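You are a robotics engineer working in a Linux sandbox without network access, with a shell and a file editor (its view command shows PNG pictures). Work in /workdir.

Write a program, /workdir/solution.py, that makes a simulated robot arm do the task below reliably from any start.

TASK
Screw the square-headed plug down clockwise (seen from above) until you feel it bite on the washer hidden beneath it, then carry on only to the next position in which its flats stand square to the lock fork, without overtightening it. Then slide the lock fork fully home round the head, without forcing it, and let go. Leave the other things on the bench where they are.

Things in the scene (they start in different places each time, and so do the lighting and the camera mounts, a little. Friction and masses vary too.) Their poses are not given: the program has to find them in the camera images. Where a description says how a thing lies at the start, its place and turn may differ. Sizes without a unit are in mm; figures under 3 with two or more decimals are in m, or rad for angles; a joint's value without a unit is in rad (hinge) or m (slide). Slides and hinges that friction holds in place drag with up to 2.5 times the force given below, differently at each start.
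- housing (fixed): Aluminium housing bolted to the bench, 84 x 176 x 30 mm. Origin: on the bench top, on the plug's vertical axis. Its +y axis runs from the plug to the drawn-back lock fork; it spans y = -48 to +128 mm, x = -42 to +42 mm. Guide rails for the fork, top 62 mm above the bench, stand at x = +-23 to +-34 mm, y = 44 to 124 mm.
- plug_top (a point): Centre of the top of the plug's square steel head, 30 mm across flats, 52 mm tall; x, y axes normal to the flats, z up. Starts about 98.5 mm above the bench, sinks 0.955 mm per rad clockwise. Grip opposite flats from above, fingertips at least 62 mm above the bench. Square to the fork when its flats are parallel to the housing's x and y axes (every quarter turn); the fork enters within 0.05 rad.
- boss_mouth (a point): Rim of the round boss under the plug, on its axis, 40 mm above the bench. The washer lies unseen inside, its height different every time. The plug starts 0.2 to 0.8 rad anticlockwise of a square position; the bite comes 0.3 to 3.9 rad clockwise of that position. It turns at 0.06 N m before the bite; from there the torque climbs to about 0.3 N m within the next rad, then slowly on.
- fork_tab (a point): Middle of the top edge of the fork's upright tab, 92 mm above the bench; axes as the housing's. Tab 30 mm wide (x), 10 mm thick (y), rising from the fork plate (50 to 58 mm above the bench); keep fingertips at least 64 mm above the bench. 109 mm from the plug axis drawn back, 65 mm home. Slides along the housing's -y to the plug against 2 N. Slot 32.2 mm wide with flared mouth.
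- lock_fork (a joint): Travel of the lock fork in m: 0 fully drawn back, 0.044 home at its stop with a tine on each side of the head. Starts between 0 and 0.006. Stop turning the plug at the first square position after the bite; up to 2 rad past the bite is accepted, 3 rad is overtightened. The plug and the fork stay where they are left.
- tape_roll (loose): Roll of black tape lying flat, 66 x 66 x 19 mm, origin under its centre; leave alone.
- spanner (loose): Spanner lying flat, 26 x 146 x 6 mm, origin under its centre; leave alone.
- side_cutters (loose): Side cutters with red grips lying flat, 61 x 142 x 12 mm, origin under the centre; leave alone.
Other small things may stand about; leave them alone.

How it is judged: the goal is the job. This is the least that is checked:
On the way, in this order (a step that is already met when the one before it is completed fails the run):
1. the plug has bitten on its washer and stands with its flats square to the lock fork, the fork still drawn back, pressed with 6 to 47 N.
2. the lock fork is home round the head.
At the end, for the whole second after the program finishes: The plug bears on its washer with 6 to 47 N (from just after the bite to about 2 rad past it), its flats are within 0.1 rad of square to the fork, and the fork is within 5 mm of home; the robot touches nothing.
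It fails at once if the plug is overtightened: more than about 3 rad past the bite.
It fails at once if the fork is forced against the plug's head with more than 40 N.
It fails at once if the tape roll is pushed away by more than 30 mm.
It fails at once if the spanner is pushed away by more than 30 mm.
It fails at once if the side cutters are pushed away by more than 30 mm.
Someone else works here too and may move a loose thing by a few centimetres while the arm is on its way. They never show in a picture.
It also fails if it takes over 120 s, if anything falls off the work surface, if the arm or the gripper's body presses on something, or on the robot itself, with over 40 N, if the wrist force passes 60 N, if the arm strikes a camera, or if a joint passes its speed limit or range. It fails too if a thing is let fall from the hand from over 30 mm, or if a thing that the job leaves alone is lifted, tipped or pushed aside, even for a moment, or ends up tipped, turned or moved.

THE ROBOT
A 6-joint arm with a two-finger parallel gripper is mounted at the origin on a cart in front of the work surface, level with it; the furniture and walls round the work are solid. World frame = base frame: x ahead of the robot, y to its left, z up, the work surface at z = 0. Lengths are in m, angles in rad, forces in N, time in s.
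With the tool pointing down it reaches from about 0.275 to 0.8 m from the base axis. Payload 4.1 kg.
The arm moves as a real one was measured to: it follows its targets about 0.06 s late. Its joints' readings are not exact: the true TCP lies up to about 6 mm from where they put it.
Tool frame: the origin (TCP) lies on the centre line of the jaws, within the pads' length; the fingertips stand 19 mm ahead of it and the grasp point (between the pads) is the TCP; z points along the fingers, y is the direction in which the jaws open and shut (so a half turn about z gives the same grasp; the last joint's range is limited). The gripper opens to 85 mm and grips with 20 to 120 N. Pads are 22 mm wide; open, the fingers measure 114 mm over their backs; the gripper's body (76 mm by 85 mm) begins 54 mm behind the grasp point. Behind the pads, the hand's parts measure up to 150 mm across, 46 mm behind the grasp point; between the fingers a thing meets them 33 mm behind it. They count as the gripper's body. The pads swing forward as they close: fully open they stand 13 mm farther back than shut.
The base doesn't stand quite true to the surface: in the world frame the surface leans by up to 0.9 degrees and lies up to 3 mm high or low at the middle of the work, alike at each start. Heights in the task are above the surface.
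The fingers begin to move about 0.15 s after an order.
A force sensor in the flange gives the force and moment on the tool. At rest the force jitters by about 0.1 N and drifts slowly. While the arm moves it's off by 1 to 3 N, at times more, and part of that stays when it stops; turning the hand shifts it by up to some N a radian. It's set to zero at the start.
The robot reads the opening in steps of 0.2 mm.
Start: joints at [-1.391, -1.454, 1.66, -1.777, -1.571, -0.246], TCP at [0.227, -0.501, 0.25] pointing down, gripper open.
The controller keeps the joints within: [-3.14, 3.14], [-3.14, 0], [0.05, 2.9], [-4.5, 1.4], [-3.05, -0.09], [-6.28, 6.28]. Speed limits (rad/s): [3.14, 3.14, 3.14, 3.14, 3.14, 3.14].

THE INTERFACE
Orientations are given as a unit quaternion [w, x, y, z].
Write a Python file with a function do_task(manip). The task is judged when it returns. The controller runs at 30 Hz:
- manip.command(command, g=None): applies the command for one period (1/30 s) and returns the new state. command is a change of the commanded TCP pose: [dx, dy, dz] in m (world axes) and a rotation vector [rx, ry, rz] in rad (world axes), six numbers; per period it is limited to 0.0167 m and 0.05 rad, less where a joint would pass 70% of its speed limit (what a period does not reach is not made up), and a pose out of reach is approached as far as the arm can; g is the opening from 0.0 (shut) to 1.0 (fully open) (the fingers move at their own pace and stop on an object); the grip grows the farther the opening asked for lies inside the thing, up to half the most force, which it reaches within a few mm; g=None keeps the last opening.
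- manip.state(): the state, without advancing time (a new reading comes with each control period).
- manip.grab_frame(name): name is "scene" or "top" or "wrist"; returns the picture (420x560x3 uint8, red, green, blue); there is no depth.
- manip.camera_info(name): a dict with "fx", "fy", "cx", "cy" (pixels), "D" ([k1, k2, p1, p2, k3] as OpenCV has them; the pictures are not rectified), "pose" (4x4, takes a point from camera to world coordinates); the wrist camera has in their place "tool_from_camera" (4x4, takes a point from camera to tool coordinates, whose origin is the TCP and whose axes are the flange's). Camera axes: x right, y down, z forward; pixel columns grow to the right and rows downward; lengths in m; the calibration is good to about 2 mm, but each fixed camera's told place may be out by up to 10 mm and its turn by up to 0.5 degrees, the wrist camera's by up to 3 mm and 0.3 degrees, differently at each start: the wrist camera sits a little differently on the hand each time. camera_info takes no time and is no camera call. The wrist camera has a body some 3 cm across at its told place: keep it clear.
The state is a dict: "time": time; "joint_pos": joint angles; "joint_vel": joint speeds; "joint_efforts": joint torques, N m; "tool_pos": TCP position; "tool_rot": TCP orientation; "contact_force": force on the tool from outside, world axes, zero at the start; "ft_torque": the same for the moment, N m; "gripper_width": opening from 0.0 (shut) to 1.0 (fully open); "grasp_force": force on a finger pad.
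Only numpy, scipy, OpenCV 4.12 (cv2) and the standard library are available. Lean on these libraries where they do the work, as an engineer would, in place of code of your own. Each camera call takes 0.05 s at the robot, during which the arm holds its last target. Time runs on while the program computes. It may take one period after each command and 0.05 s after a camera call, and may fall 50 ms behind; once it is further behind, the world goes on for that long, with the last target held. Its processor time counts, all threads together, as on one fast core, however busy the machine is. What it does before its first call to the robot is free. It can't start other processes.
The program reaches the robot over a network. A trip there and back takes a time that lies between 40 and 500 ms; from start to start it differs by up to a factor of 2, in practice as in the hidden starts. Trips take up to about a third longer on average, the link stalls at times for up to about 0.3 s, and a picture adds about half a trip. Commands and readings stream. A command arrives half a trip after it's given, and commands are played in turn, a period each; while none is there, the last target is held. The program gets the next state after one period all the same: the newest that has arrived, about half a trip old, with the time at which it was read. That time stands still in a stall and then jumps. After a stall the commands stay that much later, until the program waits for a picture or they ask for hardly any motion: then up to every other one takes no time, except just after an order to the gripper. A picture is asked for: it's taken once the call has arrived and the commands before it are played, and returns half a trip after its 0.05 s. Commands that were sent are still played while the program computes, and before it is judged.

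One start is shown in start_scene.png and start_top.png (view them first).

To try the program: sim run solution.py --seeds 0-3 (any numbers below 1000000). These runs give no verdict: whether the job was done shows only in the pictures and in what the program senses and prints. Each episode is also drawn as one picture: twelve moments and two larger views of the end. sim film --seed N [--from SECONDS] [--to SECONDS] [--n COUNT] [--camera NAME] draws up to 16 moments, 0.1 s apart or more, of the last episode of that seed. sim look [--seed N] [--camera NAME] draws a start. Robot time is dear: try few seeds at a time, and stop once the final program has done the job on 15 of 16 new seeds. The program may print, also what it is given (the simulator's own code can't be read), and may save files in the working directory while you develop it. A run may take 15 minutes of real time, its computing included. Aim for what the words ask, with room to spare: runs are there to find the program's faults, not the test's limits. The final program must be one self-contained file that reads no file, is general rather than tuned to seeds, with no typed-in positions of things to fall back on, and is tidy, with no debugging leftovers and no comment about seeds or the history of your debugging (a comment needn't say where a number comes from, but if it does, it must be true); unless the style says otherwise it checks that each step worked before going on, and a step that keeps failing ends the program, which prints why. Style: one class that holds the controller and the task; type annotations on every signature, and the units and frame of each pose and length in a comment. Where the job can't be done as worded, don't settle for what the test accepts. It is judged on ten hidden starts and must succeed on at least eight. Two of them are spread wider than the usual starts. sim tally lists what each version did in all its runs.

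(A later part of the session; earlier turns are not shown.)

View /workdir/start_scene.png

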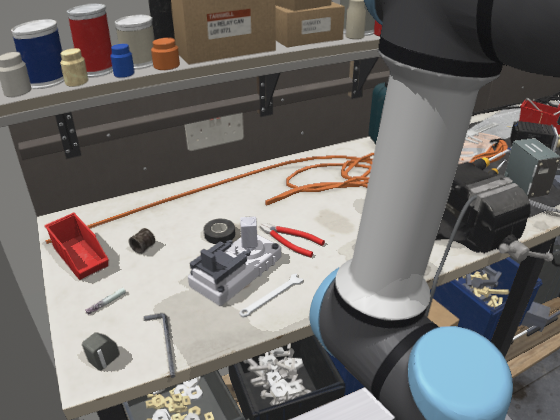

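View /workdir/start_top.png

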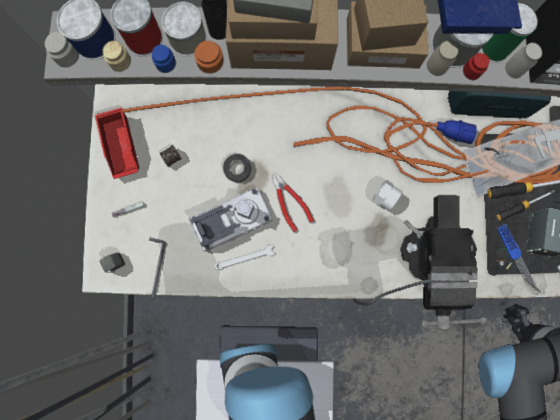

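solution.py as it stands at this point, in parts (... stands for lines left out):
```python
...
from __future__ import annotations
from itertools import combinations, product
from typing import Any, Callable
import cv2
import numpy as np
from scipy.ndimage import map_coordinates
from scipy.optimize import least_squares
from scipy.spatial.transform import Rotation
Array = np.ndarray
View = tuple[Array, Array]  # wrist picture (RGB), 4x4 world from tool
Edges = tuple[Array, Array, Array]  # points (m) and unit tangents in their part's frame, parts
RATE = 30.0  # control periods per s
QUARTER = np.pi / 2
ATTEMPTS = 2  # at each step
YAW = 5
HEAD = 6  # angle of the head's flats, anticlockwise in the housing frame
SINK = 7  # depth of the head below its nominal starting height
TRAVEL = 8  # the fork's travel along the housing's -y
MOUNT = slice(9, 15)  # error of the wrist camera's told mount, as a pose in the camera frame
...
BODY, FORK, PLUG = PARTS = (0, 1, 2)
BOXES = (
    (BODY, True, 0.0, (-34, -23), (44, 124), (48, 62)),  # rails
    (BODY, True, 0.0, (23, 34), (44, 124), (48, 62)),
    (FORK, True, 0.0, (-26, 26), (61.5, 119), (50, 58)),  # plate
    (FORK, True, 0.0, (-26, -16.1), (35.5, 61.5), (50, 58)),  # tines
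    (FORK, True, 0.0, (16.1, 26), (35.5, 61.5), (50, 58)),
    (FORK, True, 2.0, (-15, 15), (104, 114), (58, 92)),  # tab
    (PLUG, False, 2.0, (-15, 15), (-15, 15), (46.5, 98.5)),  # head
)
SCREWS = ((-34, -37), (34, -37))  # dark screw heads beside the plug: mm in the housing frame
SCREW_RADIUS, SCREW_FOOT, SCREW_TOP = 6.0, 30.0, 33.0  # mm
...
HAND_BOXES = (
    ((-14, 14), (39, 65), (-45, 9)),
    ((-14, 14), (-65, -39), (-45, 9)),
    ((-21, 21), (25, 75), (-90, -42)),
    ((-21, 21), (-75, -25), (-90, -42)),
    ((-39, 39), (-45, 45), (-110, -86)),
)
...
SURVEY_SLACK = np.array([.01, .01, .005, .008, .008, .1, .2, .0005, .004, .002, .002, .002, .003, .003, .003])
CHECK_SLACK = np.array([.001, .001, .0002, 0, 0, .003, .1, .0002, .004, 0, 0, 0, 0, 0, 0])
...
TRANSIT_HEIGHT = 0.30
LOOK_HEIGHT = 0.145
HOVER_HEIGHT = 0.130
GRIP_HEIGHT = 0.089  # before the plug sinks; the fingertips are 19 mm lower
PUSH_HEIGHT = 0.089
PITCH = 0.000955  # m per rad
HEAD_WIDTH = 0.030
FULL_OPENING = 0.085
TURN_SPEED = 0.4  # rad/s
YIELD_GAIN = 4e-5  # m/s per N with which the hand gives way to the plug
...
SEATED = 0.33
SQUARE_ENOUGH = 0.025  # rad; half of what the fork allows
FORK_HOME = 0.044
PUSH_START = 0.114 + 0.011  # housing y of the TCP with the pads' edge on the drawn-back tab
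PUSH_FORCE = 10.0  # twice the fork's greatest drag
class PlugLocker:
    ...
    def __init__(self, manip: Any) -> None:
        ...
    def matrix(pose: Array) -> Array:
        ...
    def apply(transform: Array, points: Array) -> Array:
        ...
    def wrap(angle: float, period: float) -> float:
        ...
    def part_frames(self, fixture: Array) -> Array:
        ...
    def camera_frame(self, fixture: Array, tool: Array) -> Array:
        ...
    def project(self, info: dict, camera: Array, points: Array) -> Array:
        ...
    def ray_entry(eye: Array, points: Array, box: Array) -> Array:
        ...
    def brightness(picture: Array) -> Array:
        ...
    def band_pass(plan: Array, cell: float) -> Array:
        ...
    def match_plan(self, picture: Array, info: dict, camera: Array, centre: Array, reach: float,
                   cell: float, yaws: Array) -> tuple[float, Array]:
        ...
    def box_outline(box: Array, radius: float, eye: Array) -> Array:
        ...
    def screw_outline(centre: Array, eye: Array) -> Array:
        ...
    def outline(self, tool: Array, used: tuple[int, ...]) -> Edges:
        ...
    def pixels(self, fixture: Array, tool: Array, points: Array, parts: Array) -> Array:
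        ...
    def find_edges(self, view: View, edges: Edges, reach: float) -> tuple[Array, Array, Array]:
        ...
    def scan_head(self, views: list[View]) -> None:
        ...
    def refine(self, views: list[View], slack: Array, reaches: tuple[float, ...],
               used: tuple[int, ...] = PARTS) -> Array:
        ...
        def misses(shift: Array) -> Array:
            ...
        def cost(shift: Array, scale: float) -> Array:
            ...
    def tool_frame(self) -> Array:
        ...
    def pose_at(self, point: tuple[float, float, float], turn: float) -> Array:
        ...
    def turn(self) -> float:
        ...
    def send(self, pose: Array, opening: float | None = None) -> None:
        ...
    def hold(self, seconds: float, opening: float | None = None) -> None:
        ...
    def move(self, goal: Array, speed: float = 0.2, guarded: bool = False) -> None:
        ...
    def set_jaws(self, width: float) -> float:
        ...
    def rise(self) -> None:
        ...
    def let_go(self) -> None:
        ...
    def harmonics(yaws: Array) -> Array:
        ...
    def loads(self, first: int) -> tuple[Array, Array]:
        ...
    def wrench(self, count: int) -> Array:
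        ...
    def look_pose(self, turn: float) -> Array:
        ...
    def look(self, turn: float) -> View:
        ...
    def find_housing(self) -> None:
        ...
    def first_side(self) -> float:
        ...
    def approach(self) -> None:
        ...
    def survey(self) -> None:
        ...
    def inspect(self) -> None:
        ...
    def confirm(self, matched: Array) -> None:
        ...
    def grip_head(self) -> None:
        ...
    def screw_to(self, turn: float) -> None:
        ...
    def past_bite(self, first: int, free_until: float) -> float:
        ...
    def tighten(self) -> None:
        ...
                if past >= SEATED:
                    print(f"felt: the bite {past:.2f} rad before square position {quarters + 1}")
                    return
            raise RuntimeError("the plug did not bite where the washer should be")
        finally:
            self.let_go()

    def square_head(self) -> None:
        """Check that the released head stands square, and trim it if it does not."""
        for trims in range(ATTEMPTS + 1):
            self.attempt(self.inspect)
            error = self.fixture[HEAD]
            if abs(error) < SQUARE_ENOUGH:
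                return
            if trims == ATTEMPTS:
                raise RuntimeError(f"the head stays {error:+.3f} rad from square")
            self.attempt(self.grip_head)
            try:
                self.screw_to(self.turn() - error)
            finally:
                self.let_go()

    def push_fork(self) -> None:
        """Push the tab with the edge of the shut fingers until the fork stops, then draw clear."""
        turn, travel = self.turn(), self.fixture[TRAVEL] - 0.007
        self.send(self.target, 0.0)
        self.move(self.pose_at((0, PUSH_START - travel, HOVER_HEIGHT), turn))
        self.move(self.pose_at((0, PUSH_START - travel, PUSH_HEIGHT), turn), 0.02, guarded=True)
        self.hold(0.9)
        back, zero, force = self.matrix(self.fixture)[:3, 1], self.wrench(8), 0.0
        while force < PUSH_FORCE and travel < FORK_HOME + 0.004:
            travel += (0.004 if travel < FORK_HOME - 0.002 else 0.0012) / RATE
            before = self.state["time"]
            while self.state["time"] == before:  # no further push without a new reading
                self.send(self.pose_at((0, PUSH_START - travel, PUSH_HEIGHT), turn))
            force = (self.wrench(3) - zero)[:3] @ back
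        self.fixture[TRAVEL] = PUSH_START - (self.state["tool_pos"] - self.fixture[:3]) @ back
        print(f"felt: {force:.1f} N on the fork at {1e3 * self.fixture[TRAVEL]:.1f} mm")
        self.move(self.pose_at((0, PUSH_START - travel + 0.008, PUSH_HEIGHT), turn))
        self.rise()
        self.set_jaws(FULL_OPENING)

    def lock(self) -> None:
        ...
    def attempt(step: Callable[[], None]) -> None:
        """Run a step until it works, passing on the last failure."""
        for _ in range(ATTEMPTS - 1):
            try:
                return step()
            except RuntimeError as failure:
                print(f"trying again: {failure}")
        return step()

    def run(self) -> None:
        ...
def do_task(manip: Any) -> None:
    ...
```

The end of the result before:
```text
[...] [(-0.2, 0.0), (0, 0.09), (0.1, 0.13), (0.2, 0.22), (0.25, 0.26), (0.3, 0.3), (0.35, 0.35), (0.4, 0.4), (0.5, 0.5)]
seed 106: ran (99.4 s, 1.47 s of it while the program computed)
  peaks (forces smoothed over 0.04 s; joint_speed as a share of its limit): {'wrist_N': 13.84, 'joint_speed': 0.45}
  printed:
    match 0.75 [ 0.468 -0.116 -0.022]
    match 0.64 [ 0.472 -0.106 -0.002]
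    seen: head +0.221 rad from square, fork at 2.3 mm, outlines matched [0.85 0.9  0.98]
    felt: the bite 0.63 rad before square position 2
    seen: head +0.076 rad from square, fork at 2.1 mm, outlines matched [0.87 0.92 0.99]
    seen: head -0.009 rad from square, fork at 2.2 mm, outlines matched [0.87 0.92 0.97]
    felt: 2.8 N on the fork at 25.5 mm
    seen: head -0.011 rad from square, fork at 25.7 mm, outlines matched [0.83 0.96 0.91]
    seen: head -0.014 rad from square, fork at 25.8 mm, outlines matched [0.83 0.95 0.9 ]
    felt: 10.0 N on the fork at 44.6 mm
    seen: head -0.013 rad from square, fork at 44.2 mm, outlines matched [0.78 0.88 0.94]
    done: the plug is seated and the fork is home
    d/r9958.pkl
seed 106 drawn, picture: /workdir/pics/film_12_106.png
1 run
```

```bash
cd /workdir; sed -n 1,100p solution.py; sed -n 140,195p solution.py; awk 'length>118' solution.py; wc -l solution.py
```

```text
"""Screw the plug down to the first square position past its bite, then lock it with the fork.

Units are m, rad, s, N and N m unless a comment says otherwise. Frames:
  world    the robot's base, as the joint readings put it
  housing  on the bench under the plug; +y towards the drawn-back fork, +z up
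  tool     at the TCP; +z along the fingers, y across the jaws, the wrist camera on the +x side
A "pose" is [x, y, z, lean about x, lean about y, yaw] in the world frame, its yaw not wrapped.
A "fixture" is the housing's pose followed by the entries HEAD, SINK, TRAVEL and MOUNT below.
"""
from __future__ import annotations

from itertools import combinations, product
from typing import Any, Callable

import cv2
import numpy as np
from scipy.ndimage import map_coordinates
from scipy.optimize import least_squares
from scipy.spatial.transform import Rotation

Array = np.ndarray
View = tuple[Array, Array]  # wrist picture (RGB), 4x4 world from tool
Edges = tuple[Array, Array, Array]  # points (m) and unit tangents in their part's frame, parts

RATE = 30.0  # control periods per s
QUARTER = np.pi / 2
ATTEMPTS = 2  # at each step

YAW = 5
HEAD = 6  # angle of the head's flats, anticlockwise in the housing frame
SINK = 7  # depth of the head below its nominal starting height
TRAVEL = 8  # the fork's travel along the housing's -y
MOUNT = slice(9, 15)  # error of the wrist camera's told mount, as a pose in the camera frame

# Rigid parts, and boxes as (part, dark, edge radius, x range, y range, z range): mm in the housing
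# frame, the head square and the fork drawn back. Sizes the task leaves out were read from pictures.
BODY, FORK, PLUG = PARTS = (0, 1, 2)
BOXES = (
    (BODY, True, 0.0, (-34, -23), (44, 124), (48, 62)),  # rails
    (BODY, True, 0.0, (23, 34), (44, 124), (48, 62)),
    (FORK, True, 0.0, (-26, 26), (61.5, 119), (50, 58)),  # plate
    (FORK, True, 0.0, (-26, -16.1), (35.5, 61.5), (50, 58)),  # tines
    (FORK, True, 0.0, (16.1, 26), (35.5, 61.5), (50, 58)),
    (FORK, True, 2.0, (-15, 15), (104, 114), (58, 92)),  # tab
    (PLUG, False, 2.0, (-15, 15), (-15, 15), (46.5, 98.5)),  # head
)
SCREWS = ((-34, -37), (34, -37))  # dark screw heads beside the plug: mm in the housing frame
SCREW_RADIUS, SCREW_FOOT, SCREW_TOP = 6.0, 30.0, 33.0  # mm
# Parts of the open hand that block the wrist camera's view: mm in the tool frame.
HAND_BOXES = (
    ((-14, 14), (39, 65), (-45, 9)),
    ((-14, 14), (-65, -39), (-45, 9)),
    ((-21, 21), (25, 75), (-90, -42)),
    ((-21, 21), (-75, -25), (-90, -42)),
    ((-39, 39), (-45, 45), (-110, -86)),
)

# How far each entry of the fixture may be wrong, before the survey and in later checks.
SURVEY_SLACK = np.array([.01, .01, .005, .008, .008, .1, .2, .0005, .004, .002, .002, .002, .003, .003, .003])
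CHECK_SLACK = np.array([.001, .001, .0002, 0, 0, .003, .1, .0002, .004, 0, 0, 0, 0, 0, 0])

# Heights of the TCP above the bench.
TRANSIT_HEIGHT = 0.30
LOOK_HEIGHT = 0.145
HOVER_HEIGHT = 0.130
GRIP_HEIGHT = 0.089  # before the plug sinks; the fingertips are 19 mm lower
PUSH_HEIGHT = 0.089

PITCH = 0.000955  # m per rad
HEAD_WIDTH = 0.030
FULL_OPENING = 0.085
TURN_SPEED = 0.4  # rad/s
YIELD_GAIN = 4e-5  # m/s per N with which the hand gives way to the plug
# Least turn past the bite at which the plug bears on the washer. A square position nearer to the
# bite than this is passed, and the next one is still less than 2 rad past it.
SEATED = 0.33
SQUARE_ENOUGH = 0.025  # rad; half of what the fork allows

FORK_HOME = 0.044
PUSH_START = 0.114 + 0.011  # housing y of the TCP with the pads' edge on the drawn-back tab
PUSH_FORCE = 10.0  # twice the fork's greatest drag


class PlugLocker:
    """Finds the fixture, tightens the plug by feel and slides the lock fork home.

    A step that does not work raises RuntimeError with the reason.
    """

    def __init__(self, manip: Any) -> None:
        self.manip = manip
        self.wrist = manip.camera_info("wrist")
        self.state = manip.state()
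        tool = self.tool_frame()
        self.target = np.r_[tool[:3, 3], 0.0, 0.0, np.arctan2(tool[1, 0], tool[0, 0])]  # commanded pose
        self.fixture = np.zeros(15)
        self.fixture[TRAVEL] = 0.003  # the middle of its starting range
        self.readings: list[Array] = []  # one per new state: the hand's yaw, then the raw world wrench
        self.bias = np.zeros((3, 6))  # the unloaded wrench, as weights of the harmonics of the yaw

    def ray_entry(eye: Array, points: Array, box: Array) -> Array:
        """Where rays enter a 3x2 box, all in one frame: 0 at the eye, 1 at the point, inf if never."""
        cuts = (box - eye[:, None]) / (points - eye + 1e-12)[:, :, None]
        enter, leave = cuts.min(axis=2).max(axis=1), cuts.max(axis=2).min(axis=1)
        return np.where((enter < leave) & (leave > 0), enter, np.inf)

    # ------------------------------------------------------------------ vision

    @staticmethod
    def brightness(picture: Array) -> Array:
        """Grey levels, lifted off zero so that ratios in the dark are not all noise."""
        return cv2.cvtColor(picture, cv2.COLOR_RGB2GRAY).astype(np.float32) + 12.0

    @staticmethod
    def band_pass(plan: Array, cell: float) -> Array:
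        """A plan view in cells (m), without its pixel noise and its broad shading."""
        return cv2.GaussianBlur(plan, (0, 0), 1.0) - cv2.GaussianBlur(plan, (0, 0), 0.015 / cell)

    def match_plan(self, picture: Array, info: dict, camera: Array, centre: Array, reach: float,
                   cell: float, yaws: Array) -> tuple[float, Array]:
        """Best correlation of the fixture's plan view with a picture, and the housing's pose there.

        The picture is rectified in cells (m) out to reach (m) either side of centre (world x, y).
        """
        axis = np.arange(-reach, reach, cell)
        xs, ys = np.meshgrid(centre[0] + axis, centre[1] + axis)
        plane = np.stack([xs, ys, np.full_like(xs, 0.055)], axis=-1)  # at the fork plate's height
        pixels = self.project(info, camera, plane.reshape(-1, 3)).reshape(*xs.shape, 2)
        plan = cv2.remap(picture, pixels.astype(np.float32), None, cv2.INTER_LINEAR,
                         borderMode=cv2.BORDER_REPLICATE)
        tint = self.band_pass(np.log(plan.astype(np.float32) + 12.0), cell).var(axis=2)
        plan = self.band_pass(np.log(self.brightness(plan)), cell)
        power = plan ** 2 + 10.0 * tint + 0.05 ** 2  # the fixture is grey, so colour counts against a match
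        middle = 0.04  # housing y of the template's centre
        half = round(0.105 / cell)
        us, vs = np.meshgrid(*[np.arange(-half, half + 1) * cell] * 2)
        best = (-1.0, np.zeros(6))
        for yaw in yaws:
            cos, sin = np.cos(yaw), np.sin(yaw)
            x_mm, y_mm = 1e3 * (cos * us + sin * vs), 1e3 * (cos * vs - sin * us + middle)
            drawn = np.zeros(us.shape, np.float32)
            for x, y in SCREWS:
                drawn[np.hypot(x_mm - x, y_mm - y) < SCREW_RADIUS] = -1.0
            for part, dark, _, (x0, x1), (y0, y1), _ in BOXES:
                y_part = y_mm + 1e3 * self.fixture[TRAVEL] * (part == FORK)
                drawn[(x_mm > x0) & (x_mm < x1) & (y_part > y0) & (y_part < y1)] = -1.0 if dark else -0.5
            mask = ((np.abs(x_mm) < 42) & (np.abs(y_mm - 1e3 * middle) < 88)).astype(np.float32)
            template = self.band_pass(drawn, cell) * mask
            energy = cv2.matchTemplate(power, mask, cv2.TM_CCORR) * np.sum(template ** 2)
            _, score, _, (col, row) = cv2.minMaxLoc(cv2.matchTemplate(plan, template, cv2.TM_CCORR) / np.sqrt(energy))
            if score > best[0]:
                x, y, _ = plane[row + half, col + half]
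                best = (score, np.array([x + middle * sin, y - middle * cos, 0, 0, 0, yaw]))
        return best

    @staticmethod
593 solution.py
```

```bash
cd /workdir; python3 - <<'E'
s=open('solution.py').read()
def rep(a,b):
    global s
    assert a in s,a
    s=s.replace(a,b)
rep('''    @staticmethod
    def attempt(step: Callable[[], None]) -> None:
        """Run a step until it works, passing on the last failure."""
''','''    def attempt(self, step: Callable[[], None]) -> None:
        """Run a step until it works, dropping what a failed try measured; pass on the last failure."""
        known = self.fixture.copy()
''')
rep('''                print(f"trying again: {failure}")
''','''                print(f"trying again: {failure}")
                self.fixture = known.copy()
''')
rep('''            _, score, _, (col, row) = cv2.minMaxLoc(cv2.matchTemplate(plan, template, cv2.TM_CCORR) / np.sqrt(energy))''','''            correlation = cv2.matchTemplate(plan, template, cv2.TM_CCORR) / np.sqrt(energy)
            _, score, _, (col, row) = cv2.minMaxLoc(correlation)''')
rep("# Heights of the TCP above the bench.","# Heights of the TCP above the bench, m.")
rep("HEAD_WIDTH = 0.030\nFULL_OPENING = 0.085\n","HEAD_WIDTH = 0.030  # m across the flats\nFULL_OPENING = 0.085  # m between the pads\n")
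rep("FORK_HOME = 0.044\n","FORK_HOME = 0.044  # m of travel\n");rep("# housing y of the TCP","# housing y (m) of the TCP");rep("# twice the fork's","# N; twice the fork's")
rep("# Least turn past","# Least turn (rad) past");rep("# angle of the head's","# angle (rad) of the head's");rep("# depth of the head","# depth (m) of the head");rep("the fork's travel along","the fork's travel (m) along");rep("# housing y of the template","# housing y (m) of the template")
rep("YAW = 5\n","# Indices into a pose or a fixture.\nYAW = 5\n")
open('solution.py','w').write(s)
E
sim run solution.py --seeds 2000-2007 | tee r1.txt
```

```text
seed 2000: ran (65.41 s, 1.05 s of it while the program computed)
  peaks (forces smoothed over 0.04 s; joint_speed as a share of its limit): {'wrist_N': 11.79, 'joint_speed': 0.44}
  printed:
    seen: head +0.412 rad from square, fork at 6.1 mm, outlines matched [0.8  0.92 0.9 ]
    felt: the bite 1.85 rad before square position 3
    seen: head +0.007 rad from square, fork at 6.1 mm, outlines matched [0.84 0.86 0.97]
    felt: 10.0 N on the fork at 44.7 mm
    seen: head +0.007 rad from square, fork at 44.2 mm, outlines matched [0.73 0.84 0.81]
    done: the plug is seated and the fork is home
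seed 2001: ran (78.31 s, 1.01 s of it while the program computed)
  peaks (forces smoothed over 0.04 s; joint_speed as a share of its limit): {'wrist_N': 13.74, 'joint_speed': 0.45}
  printed:
    seen: head +0.535 rad from square, fork at 6.2 mm, outlines matched [0.86 0.85 0.87]
    felt: the bite 1.55 rad before square position 3
    seen: head +0.029 rad from square, fork at 6.1 mm, outlines matched [0.84 0.92 0.98]
    seen: head +0.024 rad from square, fork at 6.1 mm, outlines matched [0.83 0.93 0.95]
    felt: 10.3 N on the fork at 44.6 mm
    seen: head +0.015 rad from square, fork at 44.2 mm, outlines matched [0.76 0.91 0.93]
    done: the plug is seated and the fork is home
seed 2002: ran (67.32 s, 0.99 s of it while the program computed)
  peaks (forces smoothed over 0.04 s; joint_speed as a share of its limit): {'wrist_N': 13.6, 'joint_speed': 0.51}
  printed:
    seen: head +0.255 rad from square, fork at 4.7 mm, outlines matched [0.83 0.93 0.87]
    felt: the bite 1.88 rad before square position 3
    seen: head +0.017 rad from square, fork at 4.5 mm, outlines matched [0.85 0.91 0.93]
    felt: 10.1 N on the fork at 44.2 mm
    seen: head +0.013 rad from square, fork at 44.0 mm, outlines matched [0.69 0.91 0.92]
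    done: the plug is seated and the fork is home
seed 2003: ran (63.36 s, 0.93 s of it while the program computed)
  peaks (forces smoothed over 0.04 s; joint_speed as a share of its limit): {'wrist_N': 17.03, 'joint_speed': 0.44}
  printed:
    seen: head +0.210 rad from square, fork at 1.4 mm, outlines matched [0.85 0.93 0.88]
    felt: the bite 0.72 rad before square position 2
    seen: head -0.003 rad from square, fork at 1.4 mm, outlines matched [0.85 0.92 0.9 ]
    felt: 10.1 N on the fork at 44.5 mm
    seen: head -0.012 rad from square, fork at 44.2 mm, outlines matched [0.75 0.94 0.93]
    done: the plug is seated and the fork is home
seed 2004: ran (62.04 s, 1.24 s of it while the program computed)
  peaks (forces smoothed over 0.04 s; joint_speed as a share of its limit): {'wrist_N': 13.51, 'joint_speed': 0.44}
  printed:
    seen: head +0.469 rad from square, fork at 4.0 mm, outlines matched [0.82 0.82 0.9 ]
    felt: the bite 1.01 rad before square position 2
    seen: head +0.009 rad from square, fork at 3.8 mm, outlines matched [0.84 0.83 0.89]
    felt: 10.2 N on the fork at 44.6 mm
    seen: head -0.005 rad from square, fork at 44.4 mm, outlines matched [0.73 0.94 0.9 ]
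    done: the plug is seated and the fork is home
seed 2005: ran (67.09 s, 1.13 s of it while the program computed)
  peaks (forces smoothed over 0.04 s; joint_speed as a share of its limit): {'wrist_N': 13.05, 'joint_speed': 0.44}
  printed:
    seen: head -0.783 rad from square, fork at 3.3 mm, outlines matched [0.86 0.94 0.89]
    felt: the bite 0.62 rad before square position 3
    seen: head -0.010 rad from square, fork at 3.2 mm, outlines matched [0.86 0.93 0.91]
    felt: 10.0 N on the fork at 44.6 mm
    seen: head -0.010 rad from square, fork at 44.1 mm, outlines matched [0.77 0.79 0.83]
    done: the plug is seated and the fork is home
seed 2006: ran (74.83 s, 1.39 s of it while the program computed)
  peaks (forces smoothed over 0.04 s; joint_speed as a share of its limit): {'wrist_N': 12.3, 'joint_speed': 0.45}
  printed:
    seen: head +0.622 rad from square, fork at 0.7 mm, outlines matched [0.84 0.94 0.95]
    felt: the bite 0.86 rad before square position 4
    seen: head +0.007 rad from square, fork at 0.7 mm, outlines matched [0.82 0.92 0.83]
    felt: 10.3 N on the fork at 44.6 mm
    seen: head +0.012 rad from square, fork at 44.2 mm, outlines matched [0.73 0.9  0.89]
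    done: the plug is seated and the fork is home
seed 2007: ran (68.67 s, 1.67 s of it while the program computed)
  peaks (forces smoothed over 0.04 s; joint_speed as a share of its limit): {'wrist_N': 12.86, 'joint_speed': 0.44}
  printed:
    seen: head +0.625 rad from square, fork at 4.6 mm, outlines matched [0.85 0.94 0.97]
    felt: the bite 0.57 rad before square position 3
    seen: head +0.009 rad from square, fork at 4.8 mm, outlines matched [0.85 0.94 0.92]
    felt: 10.0 N on the fork at 44.8 mm
    seen: head -0.007 rad from square, fork at 44.2 mm, outlines matched [0.82 0.86 0.89]
    done: the plug is seated and the fork is home
seed 2000 drawn, picture: /workdir/pics/film_20_2000.png
seed 2001 drawn, picture: /workdir/pics/film_20_2001.png
seed 2002 drawn, picture: /workdir/pics/film_20_2002.png
seed 2003 drawn, picture: /workdir/pics/film_20_2003.png
seed 2004 drawn, picture: /workdir/pics/film_20_2004.png
seed 2005 drawn, picture: /workdir/pics/film_20_2005.png
seed 2006 drawn, picture: /workdir/pics/film_20_2006.png
seed 2007 drawn, picture: /workdir/pics/film_20_2007.png
8 run
```

```bash
cd /workdir; python3 - <<'E'
s=open('solution.py').read()
def rep(a,b):
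    global s
    assert a in s,a
    s=s.replace(a,b)
a=s.index("    def square_head(");b=s.index("    def push_fork(")
s=s[:a]+'''    def square_head(self) -> None:
        """Check that the released head stands square, and trim it if it does not."""
        lag = 0.0  # rad by which the head ends up anticlockwise of the hand that turned it
        self.attempt(self.inspect)
        for _ in range(ATTEMPTS):
            error = self.fixture[HEAD]
            if abs(error) < 0.5 * FORK_PLAY:
                return
            lag += np.sign(error) * 0.3 * FORK_PLAY
            self.attempt(self.grip_head)
            try:
                self.screw_to(self.turn() - error - lag)
            finally:
                self.let_go()
            self.attempt(self.inspect)
        if abs(self.fixture[HEAD]) > 0.8 * FORK_PLAY:
            raise RuntimeError(f"the head stays {self.fixture[HEAD]:+.3f} rad from square")

'''+s[b:]
rep("SQUARE_ENOUGH = 0.025  # rad; half of what the fork allows\n","")
rep("FORK_HOME = 0.044","FORK_PLAY = 0.05  # rad from square within which the fork enters\nFORK_HOME = 0.044")
rep("SEATED = 0.33","SEATED = 0.29")
rep('''at which the plug bears on the washer. A square position nearer to the
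# bite than this is passed,''','''at which the plug presses the washer hard enough. A square position
# nearer to the bite is passed,''')
open('solution.py','w').write(s)
E
sim run solution.py --seeds 2001,3000-3007 | tee r2.txt | grep -v drawn
```

```text
seed 2001: ran (78.54 s, 1.07 s of it while the program computed)
  peaks (forces smoothed over 0.04 s; joint_speed as a share of its limit): {'wrist_N': 13.46, 'joint_speed': 0.45}
  printed:
    seen: head +0.535 rad from square, fork at 6.2 mm, outlines matched [0.86 0.85 0.87]
    felt: the bite 1.55 rad before square position 3
    seen: head +0.029 rad from square, fork at 6.1 mm, outlines matched [0.84 0.92 0.98]
    seen: head +0.002 rad from square, fork at 6.1 mm, outlines matched [0.83 0.93 0.89]
    felt: 10.0 N on the fork at 44.6 mm
    seen: head -0.007 rad from square, fork at 44.2 mm, outlines matched [0.75 0.93 0.93]
    done: the plug is seated and the fork is home
seed 3000: ran (62.58 s, 0.93 s of it while the program computed)
  peaks (forces smoothed over 0.04 s; joint_speed as a share of its limit): {'wrist_N': 12.56, 'joint_speed': 0.5}
  printed:
    seen: head +0.627 rad from square, fork at 4.0 mm, outlines matched [0.83 0.93 0.77]
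    felt: the bite 0.59 rad before square position 2
    seen: head -0.006 rad from square, fork at 4.0 mm, outlines matched [0.84 0.92 0.75]
    felt: 10.2 N on the fork at 44.5 mm
    seen: head -0.007 rad from square, fork at 44.1 mm, outlines matched [0.7  0.79 0.8 ]
    done: the plug is seated and the fork is home
seed 3001: ran (67.65 s, 0.96 s of it while the program computed)
  peaks (forces smoothed over 0.04 s; joint_speed as a share of its limit): {'wrist_N': 12.51, 'joint_speed': 0.44}
  printed:
    seen: head +0.760 rad from square, fork at 3.1 mm, outlines matched [0.84 0.94 0.96]
    felt: the bite 0.35 rad before square position 3
    seen: head -0.006 rad from square, fork at 3.1 mm, outlines matched [0.86 0.94 0.97]
    felt: 10.2 N on the fork at 44.6 mm
    seen: head +0.004 rad from square, fork at 44.1 mm, outlines matched [0.79 0.85 0.86]
    done: the plug is seated and the fork is home
seed 3002: ran (73.03 s, 1.1 s of it while the program computed)
  peaks (forces smoothed over 0.04 s; joint_speed as a share of its limit): {'wrist_N': 11.85, 'joint_speed': 0.45}
  printed:
    seen: head +0.704 rad from square, fork at 4.6 mm, outlines matched [0.84 0.93 0.94]
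    felt: the bite 1.11 rad before square position 4
    seen: head +0.003 rad from square, fork at 4.5 mm, outlines matched [0.85 0.91 0.9 ]
    felt: 10.0 N on the fork at 44.5 mm
    seen: head +0.012 rad from square, fork at 44.1 mm, outlines matched [0.77 0.84 0.96]
    done: the plug is seated and the fork is home
seed 3003: ran (75.39 s, 1.53 s of it while the program computed)
  peaks (forces smoothed over 0.04 s; joint_speed as a share of its limit): {'wrist_N': 13.86, 'joint_speed': 0.44}
  printed:
    seen: head +0.704 rad from square, fork at 3.7 mm, outlines matched [0.87 0.92 0.92]
    felt: the bite 1.73 rad before square position 4
    seen: head +0.019 rad from square, fork at 3.6 mm, outlines matched [0.86 0.92 0.97]
    felt: 10.3 N on the fork at 44.5 mm
    seen: head +0.012 rad from square, fork at 44.1 mm, outlines matched [0.77 0.85 0.96]
    done: the plug is seated and the fork is home
seed 3004: ran (63.73 s, 1.02 s of it while the program computed)
  peaks (forces smoothed over 0.04 s; joint_speed as a share of its limit): {'wrist_N': 11.86, 'joint_speed': 0.44}
  printed:
    seen: head +0.646 rad from square, fork at 5.5 mm, outlines matched [0.85 0.93 0.92]
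    felt: the bite 0.62 rad before square position 2
    seen: head -0.008 rad from square, fork at 5.4 mm, outlines matched [0.85 0.93 0.91]
    felt: 10.0 N on the fork at 44.5 mm
    seen: head -0.019 rad from square, fork at 44.1 mm, outlines matched [0.8  0.86 0.92]
    done: the plug is seated and the fork is home
seed 3005: ran (72.84 s, 1.13 s of it while the program computed)
  peaks (forces smoothed over 0.04 s; joint_speed as a share of its limit): {'wrist_N': 14.44, 'joint_speed': 0.44}
  printed:
    seen: head +0.306 rad from square, fork at 5.3 mm, outlines matched [0.82 0.91 0.91]
    felt: the bite 1.30 rad before square position 4
    seen: head +0.014 rad from square, fork at 5.2 mm, outlines matched [0.84 0.91 0.93]
    felt: 10.2 N on the fork at 44.5 mm
    seen: head +0.005 rad from square, fork at 44.1 mm, outlines matched [0.71 0.8  0.93]
    done: the plug is seated and the fork is home
seed 3006: ran (68.56 s, 0.9 s of it while the program computed)
  peaks (forces smoothed over 0.04 s; joint_speed as a share of its limit): {'wrist_N': 13.9, 'joint_speed': 0.49}
  printed:
    seen: head +0.735 rad from square, fork at 3.7 mm, outlines matched [0.78 0.91 0.91]
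    felt: the bite 1.25 rad before square position 3
    seen: head +0.017 rad from square, fork at 3.6 mm, outlines matched [0.84 0.92 0.87]
    felt: 10.3 N on the fork at 44.5 mm
    seen: head +0.020 rad from square, fork at 44.3 mm, outlines matched [0.79 0.93 0.9 ]
    done: the plug is seated and the fork is home
seed 3007: ran (73.38 s, 1.12 s of it while the program computed)
  peaks (forces smoothed over 0.04 s; joint_speed as a share of its limit): {'wrist_N': 13.96, 'joint_speed': 0.44}
  printed:
    seen: head +0.576 rad from square, fork at 3.1 mm, outlines matched [0.85 0.89 0.96]
    felt: the bite 1.74 rad before square position 4
    seen: head +0.019 rad from square, fork at 3.1 mm, outlines matched [0.87 0.93 0.93]
    felt: 10.2 N on the fork at 44.6 mm
    seen: head +0.016 rad from square, fork at 44.1 mm, outlines matched [0.81 0.78 0.84]
    done: the plug is seated and the fork is home
9 run
```

```bash
cd /workdir; sim run solution.py --seeds 3008-3015 | tee r3.txt | grep -v drawn; sim tally; python3 - <<'E'
import re,cv2,numpy as np
f=re.findall(r'/workdir/pics/film_\d+_30\d\d.png',open('r2.txt').read()+open('r3.txt').read());print(len(f))
im=[cv2.imread(x) for x in f]
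o=[cv2.resize(i[675:,:600],(480,360),interpolation=cv2.INTER_AREA) for i in im]
o+=[o[0]*0]*(16-len(o))
cv2.imwrite('m.png',np.vstack([np.hstack(o[i:i+4]) for i in range(0,16,4)]))
E
```

View /workdir/m.png

```text
seed 3008: ran (75.1 s, 1.12 s of it while the program computed)
  peaks (forces smoothed over 0.04 s; joint_speed as a share of its limit): {'wrist_N': 13.5, 'joint_speed': 0.44}
  printed:
    seen: head +0.764 rad from square, fork at 3.5 mm, outlines matched [0.86 0.94 0.92]
    felt: the bite 1.65 rad before square position 4
    seen: head +0.013 rad from square, fork at 3.5 mm, outlines matched [0.87 0.95 0.87]
    felt: 10.0 N on the fork at 44.7 mm
    seen: head -0.000 rad from square, fork at 44.1 mm, outlines matched [0.75 0.81 0.74]
    done: the plug is seated and the fork is home
seed 3009: ran (74.17 s, 1.04 s of it while the program computed)
  peaks (forces smoothed over 0.04 s; joint_speed as a share of its limit): {'wrist_N': 14.48, 'joint_speed': 0.55}
  printed:
    seen: head +0.622 rad from square, fork at 1.2 mm, outlines matched [0.83 0.92 0.93]
    felt: the bite 1.23 rad before square position 4
    seen: head +0.022 rad from square, fork at 1.2 mm, outlines matched [0.8  0.92 0.97]
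    felt: 10.3 N on the fork at 44.4 mm
    seen: head +0.016 rad from square, fork at 44.2 mm, outlines matched [0.67 0.94 0.96]
    done: the plug is seated and the fork is home
seed 3010: ran (64.48 s, 1.0 s of it while the program computed)
  peaks (forces smoothed over 0.04 s; joint_speed as a share of its limit): {'wrist_N': 14.54, 'joint_speed': 0.54}
  printed:
    seen: head +0.503 rad from square, fork at 1.5 mm, outlines matched [0.82 0.89 0.88]
    felt: the bite 0.41 rad before square position 2
    seen: head +0.004 rad from square, fork at 1.4 mm, outlines matched [0.83 0.95 0.89]
    felt: 10.4 N on the fork at 44.4 mm
    seen: head +0.003 rad from square, fork at 44.2 mm, outlines matched [0.7  0.93 0.91]
    done: the plug is seated and the fork is home
seed 3011: ran (65.28 s, 1.02 s of it while the program computed)
  peaks (forces smoothed over 0.04 s; joint_speed as a share of its limit): {'wrist_N': 14.05, 'joint_speed': 0.44}
  printed:
    seen: head +0.508 rad from square, fork at 0.8 mm, outlines matched [0.83 0.87 0.91]
    felt: the bite 1.10 rad before square position 2
    seen: head +0.019 rad from square, fork at 0.6 mm, outlines matched [0.85 0.95 0.88]
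    felt: 10.2 N on the fork at 44.4 mm
    seen: head +0.011 rad from square, fork at 44.2 mm, outlines matched [0.77 0.94 0.93]
    done: the plug is seated and the fork is home
seed 3012: ran (66.45 s, 0.9 s of it while the program computed)
  peaks (forces smoothed over 0.04 s; joint_speed as a share of its limit): {'wrist_N': 13.16, 'joint_speed': 0.49}
  printed:
    seen: head +0.355 rad from square, fork at 2.4 mm, outlines matched [0.82 0.9  0.91]
    felt: the bite 0.46 rad before square position 3
    seen: head -0.004 rad from square, fork at 2.3 mm, outlines matched [0.86 0.94 0.86]
    felt: 10.3 N on the fork at 44.5 mm
    seen: head -0.004 rad from square, fork at 44.1 mm, outlines matched [0.77 0.85 0.94]
    done: the plug is seated and the fork is home
seed 3013: ran (66.9 s, 0.88 s of it while the program computed)
  peaks (forces smoothed over 0.04 s; joint_speed as a share of its limit): {'wrist_N': 13.25, 'joint_speed': 0.52}
  printed:
    seen: head +0.385 rad from square, fork at 2.5 mm, outlines matched [0.81 0.92 0.98]
    felt: the bite 1.80 rad before square position 3
    seen: head +0.022 rad from square, fork at 2.4 mm, outlines matched [0.84 0.93 0.98]
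    felt: 10.2 N on the fork at 44.4 mm
    seen: head +0.019 rad from square, fork at 44.2 mm, outlines matched [0.69 0.94 0.92]
    done: the plug is seated and the fork is home
seed 3014: ran (74.28 s, 1.02 s of it while the program computed)
  peaks (forces smoothed over 0.04 s; joint_speed as a share of its limit): {'wrist_N': 14.98, 'joint_speed': 0.44}
  printed:
    seen: head +0.690 rad from square, fork at 5.8 mm, outlines matched [0.78 0.92 0.84]
    felt: the bite 1.36 rad before square position 4
    seen: head +0.020 rad from square, fork at 5.8 mm, outlines matched [0.73 0.93 0.9 ]
    felt: 10.1 N on the fork at 44.6 mm
    seen: head +0.011 rad from square, fork at 44.3 mm, outlines matched [0.79 0.9  0.94]
    done: the plug is seated and the fork is home
seed 3015: ran (75.15 s, 1.18 s of it while the program computed)
  peaks (forces smoothed over 0.04 s; joint_speed as a share of its limit): {'wrist_N': 13.24, 'joint_speed': 0.46}
  printed:
    seen: head +0.445 rad from square, fork at 0.9 mm, outlines matched [0.85 0.81 0.95]
    felt: the bite 1.28 rad before square position 4
    seen: head +0.014 rad from square, fork at 0.8 mm, outlines matched [0.8 0.8 1. ]
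    felt: 10.3 N on the fork at 44.5 mm
    seen: head +0.015 rad from square, fork at 44.2 mm, outlines matched [0.77 0.87 0.93]
    done: the plug is seated and the fork is home
8 run
version 1, probe0.py: 1 runs, on seeds 1; peak wrist force 0 N, highest fall 0 mm, largest shift of a thing to be left alone 0 mm
version 2, probe1.py: 1 runs, on seeds 1; peak wrist force 2 N, highest fall 0 mm, largest shift of a thing to be left alone 0 mm
version 3, dev.py: 2 runs, on seeds 1-2; peak wrist force 14 N, highest fall 0 mm, largest shift of a thing to be left alone 0 mm
version 4, exp.py: 1 runs, on seeds 1; peak wrist force 4 N, highest fall 0 mm, largest shift of a thing to be left alone 0 mm
version 5, exp.py: 1 runs, on seeds 1; peak wrist force 3 N, highest fall 0 mm, largest shift of a thing to be left alone 0 mm
version 6, dev.py: 5 runs, on seeds 100,102,111,119,123; peak wrist force 15 N, highest fall 0 mm, largest shift of a thing to be left alone 0 mm
version 7, exp.py: 1 runs, on seeds 106; peak wrist force 14 N, highest fall 0 mm, largest shift of a thing to be left alone 0 mm
version 8, solution.py: 8 runs, on seeds 2000-2007; peak wrist force 17 N, highest fall 0 mm, largest shift of a thing to be left alone 0 mm
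version 9, solution.py as it stands: 17 runs, on seeds 2001,3000-3015; peak wrist force 15 N, highest fall 0 mm, largest shift of a thing to be left alone 0 mm
16
```

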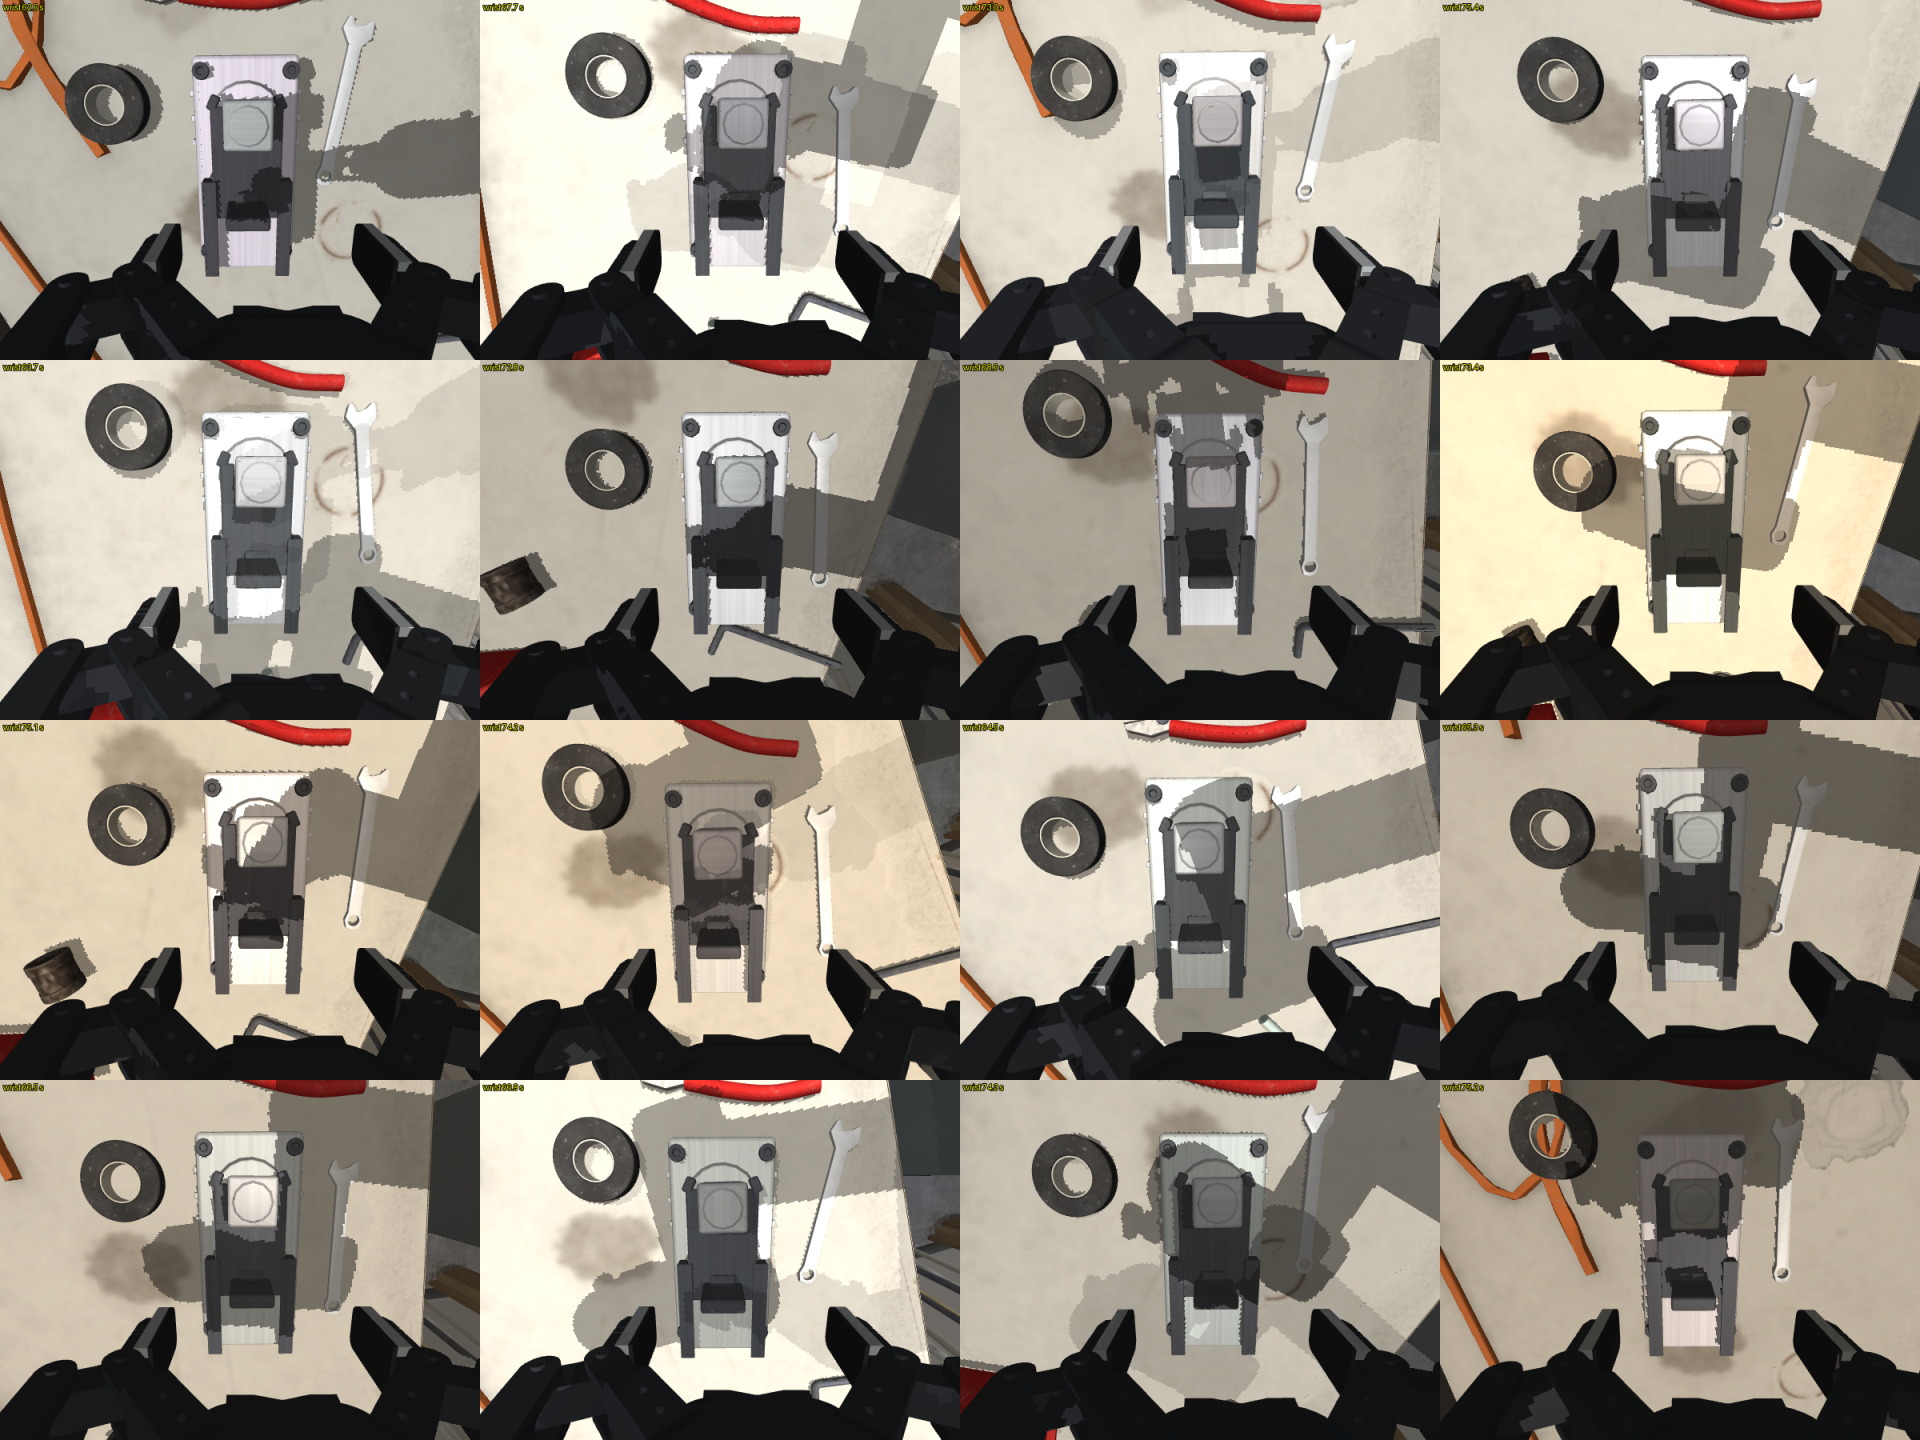

